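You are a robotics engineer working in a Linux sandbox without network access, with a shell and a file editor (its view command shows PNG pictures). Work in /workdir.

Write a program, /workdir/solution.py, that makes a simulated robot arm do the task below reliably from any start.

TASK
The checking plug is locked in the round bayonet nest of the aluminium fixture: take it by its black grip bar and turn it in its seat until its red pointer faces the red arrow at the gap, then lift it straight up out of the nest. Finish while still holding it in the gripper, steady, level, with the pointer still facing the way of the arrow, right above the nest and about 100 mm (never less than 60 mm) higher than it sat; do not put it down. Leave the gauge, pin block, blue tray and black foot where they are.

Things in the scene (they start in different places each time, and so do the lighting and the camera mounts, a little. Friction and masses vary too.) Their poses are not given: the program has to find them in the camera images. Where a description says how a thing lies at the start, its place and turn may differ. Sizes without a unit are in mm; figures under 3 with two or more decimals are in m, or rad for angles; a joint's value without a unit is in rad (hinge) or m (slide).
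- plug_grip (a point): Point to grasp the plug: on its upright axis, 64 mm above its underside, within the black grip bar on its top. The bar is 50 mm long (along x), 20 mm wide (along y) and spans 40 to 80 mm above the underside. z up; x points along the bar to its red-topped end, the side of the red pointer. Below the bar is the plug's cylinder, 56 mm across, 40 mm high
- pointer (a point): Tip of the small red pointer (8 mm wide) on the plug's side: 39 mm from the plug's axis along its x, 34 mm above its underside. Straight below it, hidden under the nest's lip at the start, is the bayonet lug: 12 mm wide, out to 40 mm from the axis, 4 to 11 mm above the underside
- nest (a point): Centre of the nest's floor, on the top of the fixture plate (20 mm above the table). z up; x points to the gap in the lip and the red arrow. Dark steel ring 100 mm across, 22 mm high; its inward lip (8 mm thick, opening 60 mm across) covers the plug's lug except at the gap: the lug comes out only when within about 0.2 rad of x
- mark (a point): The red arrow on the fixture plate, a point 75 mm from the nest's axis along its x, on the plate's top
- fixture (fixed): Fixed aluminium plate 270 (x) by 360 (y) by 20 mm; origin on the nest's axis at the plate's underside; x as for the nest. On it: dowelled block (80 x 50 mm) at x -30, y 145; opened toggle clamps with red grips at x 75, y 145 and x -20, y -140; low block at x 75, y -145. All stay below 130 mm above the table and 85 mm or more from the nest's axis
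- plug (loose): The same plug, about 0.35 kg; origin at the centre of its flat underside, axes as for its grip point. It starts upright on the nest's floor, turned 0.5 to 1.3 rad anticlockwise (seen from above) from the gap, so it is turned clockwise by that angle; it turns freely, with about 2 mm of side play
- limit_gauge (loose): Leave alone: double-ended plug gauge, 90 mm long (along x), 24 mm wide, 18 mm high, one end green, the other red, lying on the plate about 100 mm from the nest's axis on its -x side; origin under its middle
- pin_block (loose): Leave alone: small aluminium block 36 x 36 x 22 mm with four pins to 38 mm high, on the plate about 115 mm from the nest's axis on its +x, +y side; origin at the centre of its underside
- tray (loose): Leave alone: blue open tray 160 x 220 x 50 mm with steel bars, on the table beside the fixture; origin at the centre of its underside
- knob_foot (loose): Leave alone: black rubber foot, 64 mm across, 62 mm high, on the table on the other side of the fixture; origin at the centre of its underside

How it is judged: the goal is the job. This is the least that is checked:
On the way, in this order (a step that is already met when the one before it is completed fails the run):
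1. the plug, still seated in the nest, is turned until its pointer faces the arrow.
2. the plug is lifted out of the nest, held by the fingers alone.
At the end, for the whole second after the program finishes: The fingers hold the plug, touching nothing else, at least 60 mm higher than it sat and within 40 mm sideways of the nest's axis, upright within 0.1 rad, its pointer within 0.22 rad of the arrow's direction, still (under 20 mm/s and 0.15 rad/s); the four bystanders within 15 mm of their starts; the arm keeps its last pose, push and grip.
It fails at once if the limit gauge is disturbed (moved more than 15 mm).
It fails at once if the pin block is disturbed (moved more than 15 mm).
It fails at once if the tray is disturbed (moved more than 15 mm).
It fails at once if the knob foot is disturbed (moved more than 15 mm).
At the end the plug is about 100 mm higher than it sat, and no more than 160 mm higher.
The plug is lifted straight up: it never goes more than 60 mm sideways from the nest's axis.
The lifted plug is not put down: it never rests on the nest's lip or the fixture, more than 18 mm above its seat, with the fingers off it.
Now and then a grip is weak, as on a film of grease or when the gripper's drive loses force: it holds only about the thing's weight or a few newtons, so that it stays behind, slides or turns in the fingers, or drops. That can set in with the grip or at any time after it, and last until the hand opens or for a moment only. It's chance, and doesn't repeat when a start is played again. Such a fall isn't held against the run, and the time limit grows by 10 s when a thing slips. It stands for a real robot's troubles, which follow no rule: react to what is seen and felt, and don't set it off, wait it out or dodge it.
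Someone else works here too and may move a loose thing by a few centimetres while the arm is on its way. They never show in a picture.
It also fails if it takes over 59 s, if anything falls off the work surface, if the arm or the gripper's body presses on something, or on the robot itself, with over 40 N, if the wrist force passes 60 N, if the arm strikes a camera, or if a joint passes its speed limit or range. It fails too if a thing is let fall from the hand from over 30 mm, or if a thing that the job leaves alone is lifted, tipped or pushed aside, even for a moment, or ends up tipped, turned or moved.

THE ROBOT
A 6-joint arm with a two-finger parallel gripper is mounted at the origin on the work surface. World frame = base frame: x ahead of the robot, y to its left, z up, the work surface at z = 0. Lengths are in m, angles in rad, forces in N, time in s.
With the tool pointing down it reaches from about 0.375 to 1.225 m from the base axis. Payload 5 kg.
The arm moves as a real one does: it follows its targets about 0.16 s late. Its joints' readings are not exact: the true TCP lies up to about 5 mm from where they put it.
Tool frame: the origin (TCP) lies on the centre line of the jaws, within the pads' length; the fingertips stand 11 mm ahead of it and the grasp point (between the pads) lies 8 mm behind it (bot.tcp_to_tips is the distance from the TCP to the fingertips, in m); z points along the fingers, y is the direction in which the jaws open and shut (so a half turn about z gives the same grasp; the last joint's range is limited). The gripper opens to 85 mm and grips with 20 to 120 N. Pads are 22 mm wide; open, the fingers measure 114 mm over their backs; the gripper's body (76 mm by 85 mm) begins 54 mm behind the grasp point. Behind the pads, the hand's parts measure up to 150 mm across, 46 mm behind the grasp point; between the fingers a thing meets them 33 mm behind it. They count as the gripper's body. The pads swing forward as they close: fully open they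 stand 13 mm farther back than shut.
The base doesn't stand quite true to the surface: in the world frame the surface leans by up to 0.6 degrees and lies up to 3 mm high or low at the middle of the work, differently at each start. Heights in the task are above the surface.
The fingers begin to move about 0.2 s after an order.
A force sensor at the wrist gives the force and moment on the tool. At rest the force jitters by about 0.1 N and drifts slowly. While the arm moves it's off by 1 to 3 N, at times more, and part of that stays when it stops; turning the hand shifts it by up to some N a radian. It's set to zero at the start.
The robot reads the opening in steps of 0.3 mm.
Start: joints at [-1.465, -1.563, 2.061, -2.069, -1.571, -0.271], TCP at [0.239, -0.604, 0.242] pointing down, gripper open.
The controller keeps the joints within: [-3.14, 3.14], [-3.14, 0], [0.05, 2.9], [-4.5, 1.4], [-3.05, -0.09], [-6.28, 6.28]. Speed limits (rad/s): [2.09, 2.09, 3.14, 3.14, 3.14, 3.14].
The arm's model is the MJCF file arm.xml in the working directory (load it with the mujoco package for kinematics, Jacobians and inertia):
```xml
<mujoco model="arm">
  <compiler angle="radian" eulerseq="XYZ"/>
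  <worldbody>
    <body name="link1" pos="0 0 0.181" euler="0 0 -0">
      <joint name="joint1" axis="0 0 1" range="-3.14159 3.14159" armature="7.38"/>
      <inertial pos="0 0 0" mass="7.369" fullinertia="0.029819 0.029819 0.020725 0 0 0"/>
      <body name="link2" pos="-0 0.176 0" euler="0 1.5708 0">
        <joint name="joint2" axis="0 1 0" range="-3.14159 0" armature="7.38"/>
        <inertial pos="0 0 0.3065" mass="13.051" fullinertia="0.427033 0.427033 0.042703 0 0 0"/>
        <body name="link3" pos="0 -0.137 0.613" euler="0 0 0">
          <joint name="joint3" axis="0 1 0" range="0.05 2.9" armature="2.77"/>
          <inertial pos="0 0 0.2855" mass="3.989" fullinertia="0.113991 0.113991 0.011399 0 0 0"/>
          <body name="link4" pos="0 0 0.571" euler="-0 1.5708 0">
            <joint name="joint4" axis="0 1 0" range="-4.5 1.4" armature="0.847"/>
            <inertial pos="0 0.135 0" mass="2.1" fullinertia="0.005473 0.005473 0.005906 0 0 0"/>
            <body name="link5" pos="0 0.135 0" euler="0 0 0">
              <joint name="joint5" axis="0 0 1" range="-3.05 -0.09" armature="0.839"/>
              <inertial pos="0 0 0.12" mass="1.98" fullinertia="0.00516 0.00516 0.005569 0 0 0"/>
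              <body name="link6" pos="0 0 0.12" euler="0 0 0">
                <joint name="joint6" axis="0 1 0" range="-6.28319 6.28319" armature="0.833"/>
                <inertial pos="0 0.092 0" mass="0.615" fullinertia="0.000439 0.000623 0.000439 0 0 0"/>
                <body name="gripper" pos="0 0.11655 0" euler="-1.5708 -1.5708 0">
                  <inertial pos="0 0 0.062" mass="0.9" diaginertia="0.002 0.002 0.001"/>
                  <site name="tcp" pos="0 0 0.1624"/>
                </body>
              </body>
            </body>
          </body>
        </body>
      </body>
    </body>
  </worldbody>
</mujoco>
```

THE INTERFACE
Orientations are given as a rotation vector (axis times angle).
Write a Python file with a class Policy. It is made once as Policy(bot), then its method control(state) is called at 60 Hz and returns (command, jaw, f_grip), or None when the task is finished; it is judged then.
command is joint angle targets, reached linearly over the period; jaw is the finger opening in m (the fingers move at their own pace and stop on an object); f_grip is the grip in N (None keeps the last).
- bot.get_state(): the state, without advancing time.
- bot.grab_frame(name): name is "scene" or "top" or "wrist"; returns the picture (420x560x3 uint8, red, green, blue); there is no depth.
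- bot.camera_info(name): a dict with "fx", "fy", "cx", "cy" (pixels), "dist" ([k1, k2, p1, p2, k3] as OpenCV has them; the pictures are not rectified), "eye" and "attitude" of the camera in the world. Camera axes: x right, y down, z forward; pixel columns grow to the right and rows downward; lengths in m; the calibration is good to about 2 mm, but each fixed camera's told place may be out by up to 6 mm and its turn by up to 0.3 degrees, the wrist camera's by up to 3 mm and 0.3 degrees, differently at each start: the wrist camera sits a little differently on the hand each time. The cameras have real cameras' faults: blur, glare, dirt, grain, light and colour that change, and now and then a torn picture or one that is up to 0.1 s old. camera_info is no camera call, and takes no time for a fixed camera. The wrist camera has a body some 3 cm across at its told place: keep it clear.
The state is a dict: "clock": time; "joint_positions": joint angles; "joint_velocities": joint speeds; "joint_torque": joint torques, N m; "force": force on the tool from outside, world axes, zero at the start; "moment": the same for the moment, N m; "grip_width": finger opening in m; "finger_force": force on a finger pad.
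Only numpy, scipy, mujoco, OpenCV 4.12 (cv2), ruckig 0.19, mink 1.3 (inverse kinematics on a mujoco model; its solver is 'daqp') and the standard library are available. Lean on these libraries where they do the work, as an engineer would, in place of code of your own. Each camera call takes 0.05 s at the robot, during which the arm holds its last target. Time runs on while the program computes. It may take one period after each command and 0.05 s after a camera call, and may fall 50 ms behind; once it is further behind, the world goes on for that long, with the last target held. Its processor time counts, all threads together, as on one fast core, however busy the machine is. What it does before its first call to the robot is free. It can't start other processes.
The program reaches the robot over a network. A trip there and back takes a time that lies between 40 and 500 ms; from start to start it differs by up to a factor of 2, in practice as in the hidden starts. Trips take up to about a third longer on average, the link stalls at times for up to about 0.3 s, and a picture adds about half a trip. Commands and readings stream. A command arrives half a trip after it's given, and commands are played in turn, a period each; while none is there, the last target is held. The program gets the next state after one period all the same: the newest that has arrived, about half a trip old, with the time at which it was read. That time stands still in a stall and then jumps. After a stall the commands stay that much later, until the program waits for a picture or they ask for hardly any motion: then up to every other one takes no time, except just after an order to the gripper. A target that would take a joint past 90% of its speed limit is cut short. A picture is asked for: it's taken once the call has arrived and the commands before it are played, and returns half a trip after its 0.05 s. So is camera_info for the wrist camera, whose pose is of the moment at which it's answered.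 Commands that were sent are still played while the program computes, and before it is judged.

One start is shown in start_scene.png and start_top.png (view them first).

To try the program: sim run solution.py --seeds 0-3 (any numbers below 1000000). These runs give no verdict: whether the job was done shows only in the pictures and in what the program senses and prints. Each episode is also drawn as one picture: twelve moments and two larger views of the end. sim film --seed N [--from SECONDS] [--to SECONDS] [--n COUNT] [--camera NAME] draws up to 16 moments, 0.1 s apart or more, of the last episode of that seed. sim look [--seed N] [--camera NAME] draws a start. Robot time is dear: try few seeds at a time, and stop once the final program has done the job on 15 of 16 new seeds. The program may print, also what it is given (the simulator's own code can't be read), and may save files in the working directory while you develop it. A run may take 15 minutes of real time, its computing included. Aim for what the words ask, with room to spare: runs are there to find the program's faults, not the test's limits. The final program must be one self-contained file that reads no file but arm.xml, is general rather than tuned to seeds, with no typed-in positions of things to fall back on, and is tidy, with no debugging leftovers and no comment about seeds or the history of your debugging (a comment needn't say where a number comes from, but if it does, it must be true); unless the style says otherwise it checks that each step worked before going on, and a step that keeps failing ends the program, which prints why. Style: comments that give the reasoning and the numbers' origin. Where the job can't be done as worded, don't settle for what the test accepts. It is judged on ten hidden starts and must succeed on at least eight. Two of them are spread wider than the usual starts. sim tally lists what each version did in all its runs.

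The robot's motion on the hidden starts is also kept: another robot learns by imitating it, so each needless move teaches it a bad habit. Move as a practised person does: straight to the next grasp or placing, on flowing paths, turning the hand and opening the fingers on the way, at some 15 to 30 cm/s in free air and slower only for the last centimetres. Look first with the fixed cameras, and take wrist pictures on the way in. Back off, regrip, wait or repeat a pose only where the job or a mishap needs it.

View /workdir/start_scene.png

View /workdir/start_top.png

```bash
cd /workdir; ls -la; sim --help; sim run --help; sim look --help; sim film --help; nproc; python -V
```

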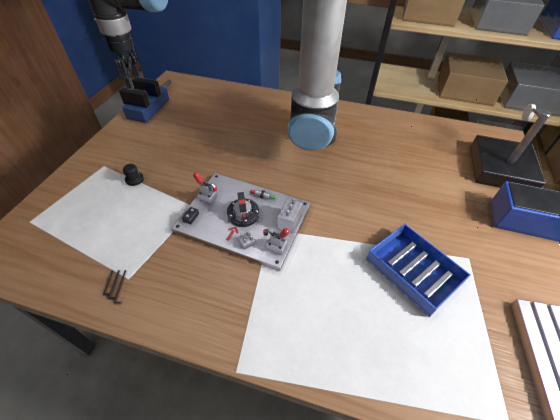

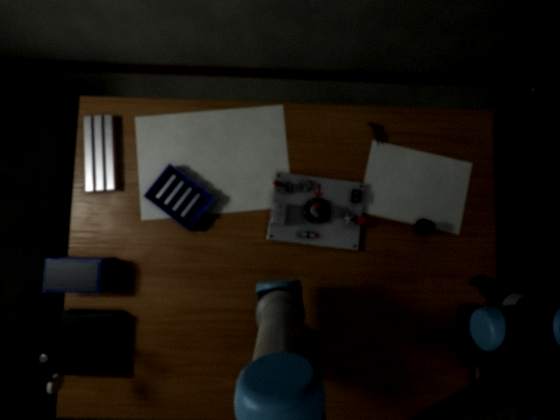

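```text
total 532
drwxr-xr-x  3 agent agent   4096 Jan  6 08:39 .
drwxr-xr-x 23 root  root    4096 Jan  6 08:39 ..
-rw-r--r--  1 agent agent   1916 Jan  1  1970 arm.xml
drwxr-xr-x  2 agent agent   4096 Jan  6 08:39 pics
-rw-r--r--  1 agent agent 298385 Jan  1  1970 start_scene.png
-rw-r--r--  1 agent agent 229312 Jan  1  1970 start_top.png
usage: sim [-h] {run,look,film,tally} ...

positional arguments:
  {run,look,film,tally}

options:
  -h, --help            show this help message and exit
usage: sim run [-h] [--seeds SEEDS] [--film] program

positional arguments:
  program

options:
  -h, --help     show this help message and exit
  --seeds SEEDS
  --film
usage: sim look [-h] [--seed SEED] [--camera CAMERA]

options:
  -h, --help       show this help message and exit
  --seed SEED
  --camera CAMERA
usage: sim film [-h] [--seed SEED] [--from START] [--to STOP] [--n N]
                [--camera CAMERA]

options:
  -h, --help       show this help message and exit
  --seed SEED
  --from START
  --to STOP
  --n N
  --camera CAMERA
4
Python 3.13.15
```

```bash
cd /workdir; for s in 0 1 2 3 4 5; do sim look --seed $s; done; sim look --seed 0 --camera wrist; ls pics; sim tally
```

```text
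picture: /workdir/pics/look_1.png
picture: /workdir/pics/look_2.png
picture: /workdir/pics/look_3.png
picture: /workdir/pics/look_4.png
picture: /workdir/pics/look_5.png
picture: /workdir/pics/look_6.png
picture: /workdir/pics/look_7.png
look_1.png
look_2.png
look_3.png
look_4.png
look_5.png
look_6.png
look_7.png
no runs yet
```

```bash
cd /workdir; python -c "
import cv2,numpy as np
ims=[cv2.imread(f'pics/look_{i}.png') for i in range(1,8)]
print([i.shape for i in ims])
cv2.imwrite('pics/m.png',np.vstack([np.hstack(ims[:3]),np.hstack(ims[3:6])]))
"
```

View /workdir/pics/m.png

View /workdir/pics/look_7.png

```text
[(420, 560, 3), (420, 560, 3), (420, 560, 3), (420, 560, 3), (420, 560, 3), (420, 560, 3), (420, 560, 3)]
```

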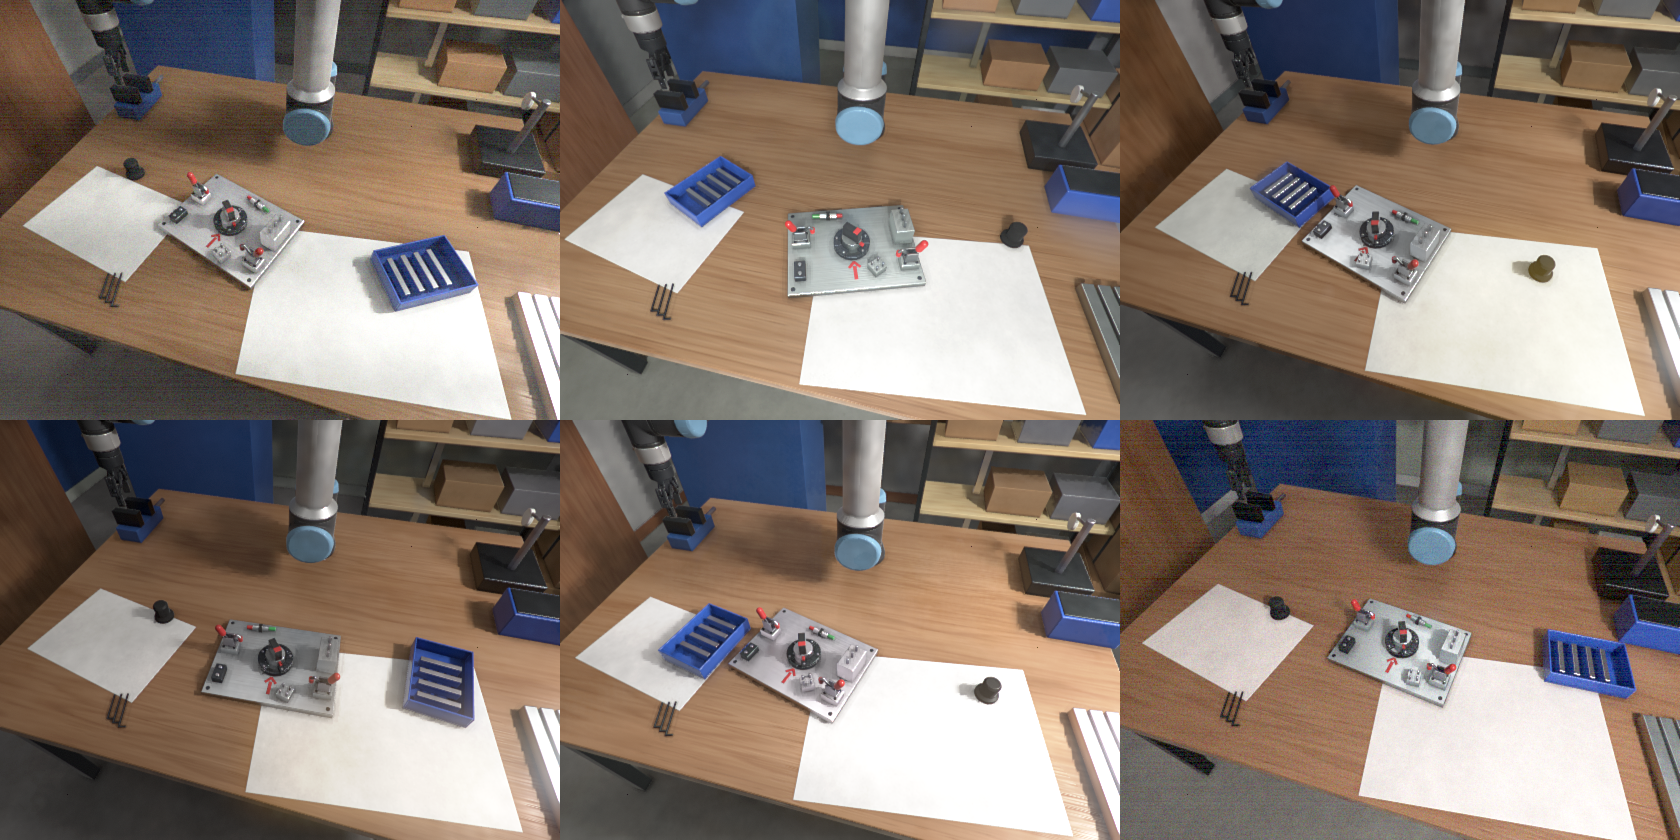

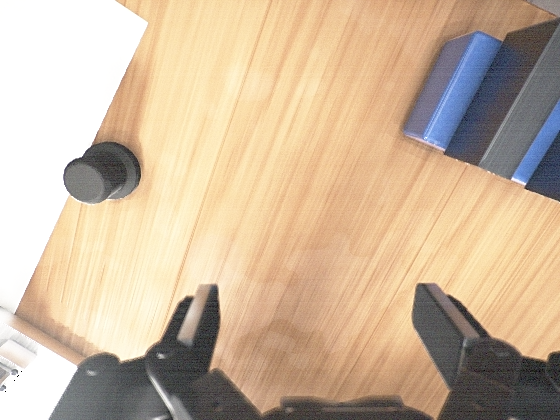

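```bash
cd /workdir; mkdir -p data; cat > probe.py <<'E'
import numpy as np, pickle, time, os
class Policy:
    def __init__(s,bot):
        s.bot=bot
    def control(s,st):
        b=s.bot; d={'st':st,'tips':b.tcp_to_tips}
        for c in ('scene','top','wrist'):
            d[c]=b.grab_frame(c); d[c+'_i']=b.camera_info(c); print(c,b.get_state()['clock'])
        n=len([f for f in os.listdir('data') if f.startswith('p')])
        if n==0: print({k:v for k,v in d.items() if k not in('scene','top','wrist')}, dir(b))
        pickle.dump(d,open(f'data/p{n}.pkl','wb'))
        return None
E
sim run probe.py --seeds 0-7; ls data
```

```text
seed 0: ran (2.54 s)
  peaks (forces smoothed over 0.04 s; joint_speed as a share of its limit): {'wrist_N': 0.03, 'joint_speed': 0.0}
  printed:
    scene 0.2417
    top 0.6
    wrist 1.15
seed 1: ran (2.46 s)
  peaks (forces smoothed over 0.04 s; joint_speed as a share of its limit): {'wrist_N': 0.03, 'joint_speed': 0.0}
  printed:
    scene 0.25
    top 0.525
    wrist 1.0667
seed 2: ran (2.65 s)
  peaks (forces smoothed over 0.04 s; joint_speed as a share of its limit): {'wrist_N': 0.04, 'joint_speed': 0.0}
  printed:
    scene 0.2917
    top 0.65
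    wrist 1.25
    {'st': {'clock': 0.0, 'joint_positions': array([-1.46496468, -1.56328842,  2.06121903, -2.06879494, -1.57081817,
           -0.27096971]), 'joint_velocities': array([-0.00104687, -0.00172032,  0.0026268 ,  0.00131149,  0.00236825,
           -0.00284162]), 'joint_torque': array([-2.76492127e-01, -4.12637539e+01, -4.17159223e+01, -4.19374781e+00,
           -5.34332628e-03, -3.80774949e-02]), 'force': array([0., 0., 0.]), 'moment': array([-0.00015336,  0.0014513 ,  0.00109442]), 'finger_force': 0.0, 'grip_width': 0.08528}, 'tips': 0.011, 'scene_i': {'fx': 321.71999999999997, 'fy': 321.71999999999997, 'cx': 279.5, 'cy': 209.5, 'dist': array([0., 0., 0., 0., 0.]), 'eye': array([1.09937363, 0.1654628 , 0.80129254]), 'attitude': array([-1.59369198, -2.08846459,  0.75845179])}, 'top_i': {'fx': 304.7566666666667, 'fy': 304.7566666666667, 'cx': 287.94666666666666, 'cy': 209.07999999999998, 'dist': array([0., 0., 0., 0., 0.]), 'eye': array([0.41863778, 0.01844945, 1.24087449]), 'attitude': array([-2.20509297,  2.17154659, -0.10957076])}, 'wrist_i': {'fx': 344.295, 'fy': 343.9275, 'cx': 280.99625, 'cy': 211.92375, 'dist': array([-0.0554 ,  0.05924, -0.00071,  0.001  , -0.01984]), 'eye': array([ 0.28349446, -0.67620615,  0.37399654]), 'attitude': array([ 0.56938434, -2.98503604, -0.50079876])}} ['Unreachable', '__class__', '__delattr__', '__dict__', '__dir__', '__doc__', '__eq__', '__format__', '__ge__', '__getattribute__', '__getstate__', '__gt__', '__hash__', '__init__', '__init_subclass__', '__le__', '__lt__', '__module__', '__ne__', '__new__', '__reduce__', '__reduce_ex__', '__repr__', '__setattr__', '__sizeof__', '__str__', '__subclasshook__', '__weakref__', 'camera_info', 'get_state', 'grab_frame', 'tcp_to_tips']
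seed 3: ran (2.94 s)
  peaks (forces smoothed over 0.04 s; joint_speed as a share of its limit): {'wrist_N': 0.03, 'joint_speed': 0.0}
  printed:
    scene 0.325
    top 0.7167
    wrist 1.525
seed 4: ran (3.21 s)
  peaks (forces smoothed over 0.04 s; joint_speed as a share of its limit): {'wrist_N': 0.03, 'joint_speed': 0.0}
  printed:
    scene 0.3333
    top 0.9583
    wrist 1.75
seed 5: ran (3.4 s)
  peaks (forces smoothed over 0.04 s; joint_speed as a share of its limit): {'wrist_N': 0.05, 'joint_speed': 0.0}
  printed:
    scene 0.5083
    top 1.05
    wrist 1.9417
seed 6: ran (2.67 s)
  peaks (forces smoothed over 0.04 s; joint_speed as a share of its limit): {'wrist_N': 0.03, 'joint_speed': 0.0}
  printed:
    scene 0.175
    top 0.5667
    wrist 1.275
seed 7: ran (3.01 s)
  peaks (forces smoothed over 0.04 s; joint_speed as a share of its limit): {'wrist_N': 0.02, 'joint_speed': 0.0}
  printed:
    scene 0.3583
    top 0.7917
    wrist 1.5417
8 run
p0.pkl
p1.pkl
p2.pkl
p3.pkl
p4.pkl
p5.pkl
p6.pkl
p7.pkl
```

```bash
cd /workdir; cat > v.py <<'E'
import cv2,numpy as np,pickle,mujoco
from scipy.spatial.transform import Rotation as R
np.set_printoptions(precision=4,suppress=True)
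m=mujoco.MjModel.from_xml_path('arm.xml');dd=mujoco.MjData(m)
rows=[[],[]]
for n in range(8):
    d=pickle.load(open(f'data/p{n}.pkl','rb'))
    dd.qpos[:]=d['st']['joint_positions'];mujoco.mj_kinematics(m,dd)
    Rt=dd.site_xmat[0].reshape(3,3);p=dd.site_xpos[0]
    w=d['wrist_i']
    print(Rt.T@(w['eye']-p),R.from_matrix(Rt.T@R.from_rotvec(w['attitude']).as_matrix()).as_rotvec(),d['scene_i']['eye'],d['top_i']['eye'])
    for k,c in enumerate(('scene','top')):
        i=d[c+'_i'];Rc=R.from_rotvec(i['attitude']).as_matrix()
        K=np.array([[i['fx'],0,i['cx']],[0,i['fy'],i['cy']],[0,0,1]])
        X,Y=np.meshgrid(np.arange(.25,.95,.0015),np.arange(.35,-.35,-.0015))
        P=(np.stack([X,Y,X*0+.02],-1)-i['eye'])@Rc@K.T
        im=cv2.remap(d[c],(P[...,0]/P[...,2]).astype('f4'),(P[...,1]/P[...,2]).astype('f4'),cv2.INTER_CUBIC)
        rows[k].append(im[...,::-1])
print(Rt,p,Rt.T@R.from_rotvec(w['attitude']).as_matrix())
cv2.imwrite('pics/m.png',np.vstack([np.hstack(rows[0][:4]),np.hstack(rows[1][:4]),np.hstack(rows[0][4:]),np.hstack(rows[1][4:])]))
E
python v.py
```

View /workdir/pics/m.png

```text
[ 0.0831 -0.0148 -0.1317] [-0.2607 -0.2611  1.5548] [1.0994 0.1655 0.8013] [0.4186 0.0184 1.2409]
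[ 0.0831 -0.0148 -0.1317] [-0.2607 -0.2611  1.5549] [1.0816 0.1603 0.8174] [ 0.4271 -0.0072  1.2178]
[ 0.0831 -0.0148 -0.1316] [-0.2607 -0.2611  1.5549] [1.092  0.1533 0.8049] [0.4215 0.0067 1.2393]
[ 0.0831 -0.0148 -0.1317] [-0.2607 -0.2611  1.5548] [1.0907 0.1439 0.7706] [0.4196 0.0108 1.2368]
[ 0.0831 -0.0148 -0.1317] [-0.2607 -0.2611  1.5549] [1.1023 0.1821 0.7998] [ 0.4177 -0.0008  1.2431]
[ 0.0831 -0.0148 -0.1316] [-0.2607 -0.2612  1.5549] [1.088  0.1458 0.8001] [0.4196 0.0114 1.2265]
[ 0.0831 -0.0148 -0.1316] [-0.2607 -0.2611  1.5548] [1.0889 0.1577 0.805 ] [ 0.4553 -0.0062  1.2324]
[ 0.0831 -0.0148 -0.1316] [-0.2607 -0.2611  1.5548] [1.0721 0.1414 0.7801] [ 0.4005 -0.0092  1.2211]
[[ 0.368  -0.9298  0.    ]
 [-0.9298 -0.368  -0.0001]
 [ 0.0001  0.     -1.    ]] [ 0.2392 -0.6044  0.2423] [[ 0.0001 -0.9452 -0.3264]
 [ 1.      0.0002 -0.0002]
 [ 0.0003 -0.3264  0.9452]]
```

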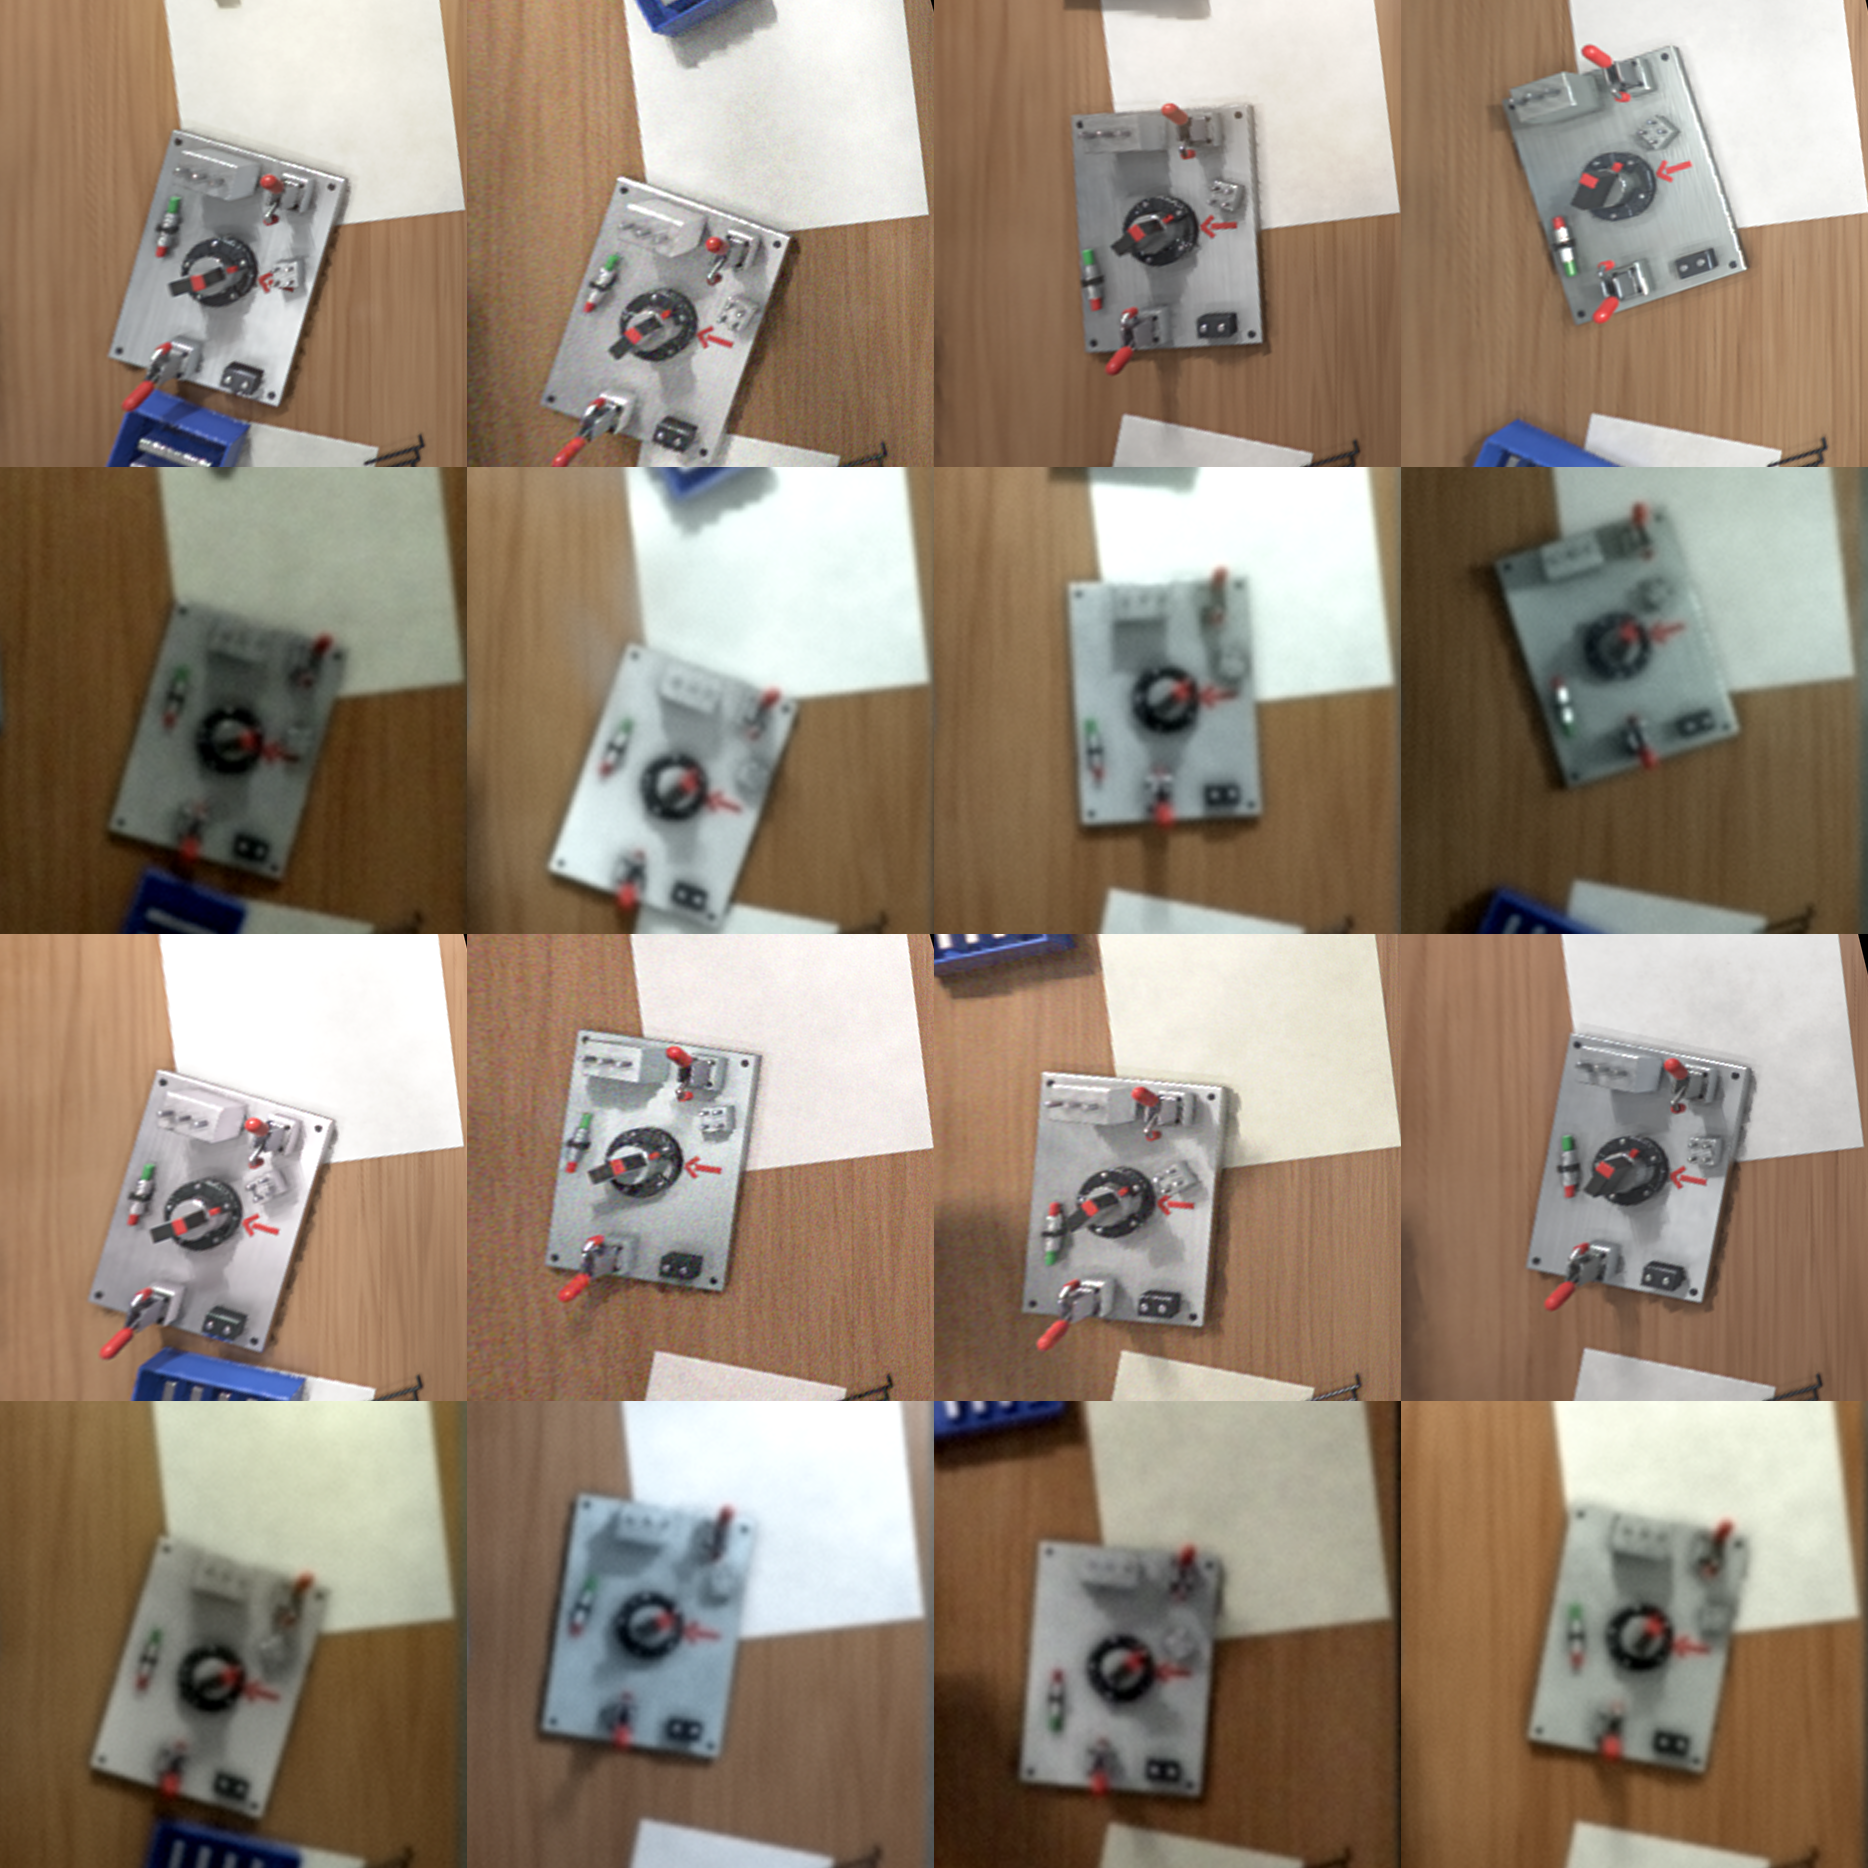

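```bash
cd /workdir; cat > coarse.py <<'E'
import cv2, numpy as np
from scipy.spatial.transform import Rotation
from scipy.ndimage import map_coordinates, maximum_filter
PLATE_Z=0.02
def rot_z(a):
    c,s=np.cos(a),np.sin(a); return np.array([[c,-s,0],[s,c,0],[0,0,1.]])
class View:
    def __init__(s,img,info,eye=None,R=None):
        s.img=img; s.info=info
        s.eye=np.array(info['eye']) if eye is None else eye
        s.R=Rotation.from_rotvec(info['attitude']).as_matrix() if R is None else R
        f=cv2.GaussianBlur(img.astype(np.float32),(0,0),0.7)
        s.light=np.log(f.mean(2)+8)
        r,g,b=f[...,0],f[...,1],f[...,2]
        s.red=(r-g-np.abs(g-b))/(r+g+b+30)
    def project(s,P):
        c=(P-s.eye)@s.R; x,y=c[...,0]/c[...,2],c[...,1]/c[...,2]
        k1,k2,p1,p2,k3=s.info['dist']; r2=np.minimum(x*x+y*y,1.3); k=1+r2*(k1+r2*(k2+r2*k3))
        u=x*k+2*p1*x*y+p2*(r2+2*x*x); v=y*k+p1*(r2+2*y*y)+2*p2*x*y
        return np.stack([s.info['fx']*u+s.info['cx'],s.info['fy']*v+s.info['cy']],-1)
    def at(s,ch,P):
        uv=s.project(P); return map_coordinates(ch,[uv[...,1],uv[...,0]],order=1,mode='nearest')
def place(pts,c,yaws):
    return np.stack([pts@rot_z(a).T for a in yaws])+c
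def grid(xs,ys,z): return np.array([(x,y,z) for x in xs for y in ys])/1000
def find(views):
    st=.004
    X,Y=np.meshgrid(np.arange(.3,.95,st),np.arange(-.5,.5,st)); P=np.stack([X,Y,X*0+PLATE_Z+.018],-1)
    r=np.hypot(*np.mgrid[-20:21,-20:21])*st
    a=(r>.034)&(r<.048); b=(r>.058)&(r<.078); ker=(b/b.sum()-a/a.sum()).astype('f4')
    S=np.min([cv2.filter2D(v.at(v.light,P),-1,ker) for v in views],0)
    pk=np.argwhere(S==maximum_filter(S,15)); pk=sorted(pk,key=lambda p:-S[tuple(p)])[:5]
    yaws=np.arange(-np.pi,np.pi,.02); out=[]
    arrow=grid(range(58,104,4),[0],0); side=grid(range(74,104,4),[-14,14],0); blk=grid([63,75,87],[-150,-140],15); nb=grid([60,75,90],[-110,-100],0)
    for p in pk:
        c=np.array([X[tuple(p)],Y[tuple(p)],PLATE_Z]); sc=0
        for v in views:
            f=lambda ch,q:v.at(ch,place(q,c,yaws)).mean(1)
            sc=sc+5*(f(v.red,arrow)-f(v.red,side))+.5*(f(v.light,nb)-f(v.light,blk))
        out.append((S[tuple(p)]+sc.max()/len(views),S[tuple(p)],c,yaws[sc.argmax()]))
    out.sort(key=lambda o:-o[0])
    c,yaw=out[0][2:]
    v=views[0]; ps=yaw+yaws
    sc=v.at(v.red,place(grid([14,18,22],[-6,0,6],80),c,ps)).mean(1)+v.at(v.red,place(grid([31,36],[0],36),c,ps)).mean(1)
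    return c,yaw,ps[sc.argmax()],out
if __name__=='__main__':
    import pickle,time
    for n in range(8):
        d=pickle.load(open(f'data/p{n}.pkl','rb')); t=time.time()
        c,y,p,o=find([View(d[k],d[k+'_i']) for k in('scene','top')])
        print(c,round(y,2),round(p-y,2),[np.round(k[:2],2) for k in o[:3]],time.time()-t)
E
python coarse.py
python -c "
import cv2,numpy as np,pickle
ims=[pickle.load(open(f'data/p{n}.pkl','rb'))['wrist'][...,::-1] for n in range(8)]
cv2.imwrite('pics/m.png',np.vstack([np.hstack(ims[:3]),np.hstack(ims[3:6]),np.hstack(ims[6:]+[ims[0]*0])]))"
```

View /workdir/pics/m.png

```text
[ 0.588 -0.056  0.02 ] -0.28 0.64 [array([1.63, 0.62], dtype=float32), array([1.13, 0.3 ], dtype=float32), array([1.11, 0.28], dtype=float32)] 0.21749234199523926
[ 0.548 -0.132  0.02 ] -0.34 1.12 [array([1.61, 0.62], dtype=float32), array([1.03, 0.35], dtype=float32), array([0.88, 0.35], dtype=float32)] 0.16493558883666992
[0.596 0.004 0.02 ] 0.08 0.66 [array([1.86, 0.67], dtype=float32), array([1.04, 0.24], dtype=float32), array([0.85, 0.24], dtype=float32)] 0.1684279441833496
[0.584 0.076 0.02 ] 0.3 0.76 [array([1.45, 0.49], dtype=float32), array([1.16, 0.23], dtype=float32), array([0.97, 0.28], dtype=float32)] 0.17139744758605957
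[ 0.564 -0.068  0.02 ] -0.26 0.68 [array([1.9, 0.6], dtype=float32), array([1.42, 0.25], dtype=float32), array([1.06, 0.25], dtype=float32)] 0.17104554176330566
[0.52  0.008 0.02 ] -0.1 0.52 [array([1.84, 0.64], dtype=float32), array([1.1 , 0.27], dtype=float32), array([0.96, 0.24], dtype=float32)] 0.15923595428466797
[ 0.544 -0.048  0.02 ] -0.1 -2.88 [array([1.86, 0.64], dtype=float32), array([1.33, 0.35], dtype=float32), array([1.18, 0.33], dtype=float32)] 0.17014813423156738
[ 0.608 -0.004  0.02 ] -0.18 1.4 [array([2. , 0.7], dtype=float32), array([0.68, 0.52], dtype=float32), array([0.67, 0.26], dtype=float32)] 0.15762948989868164
```

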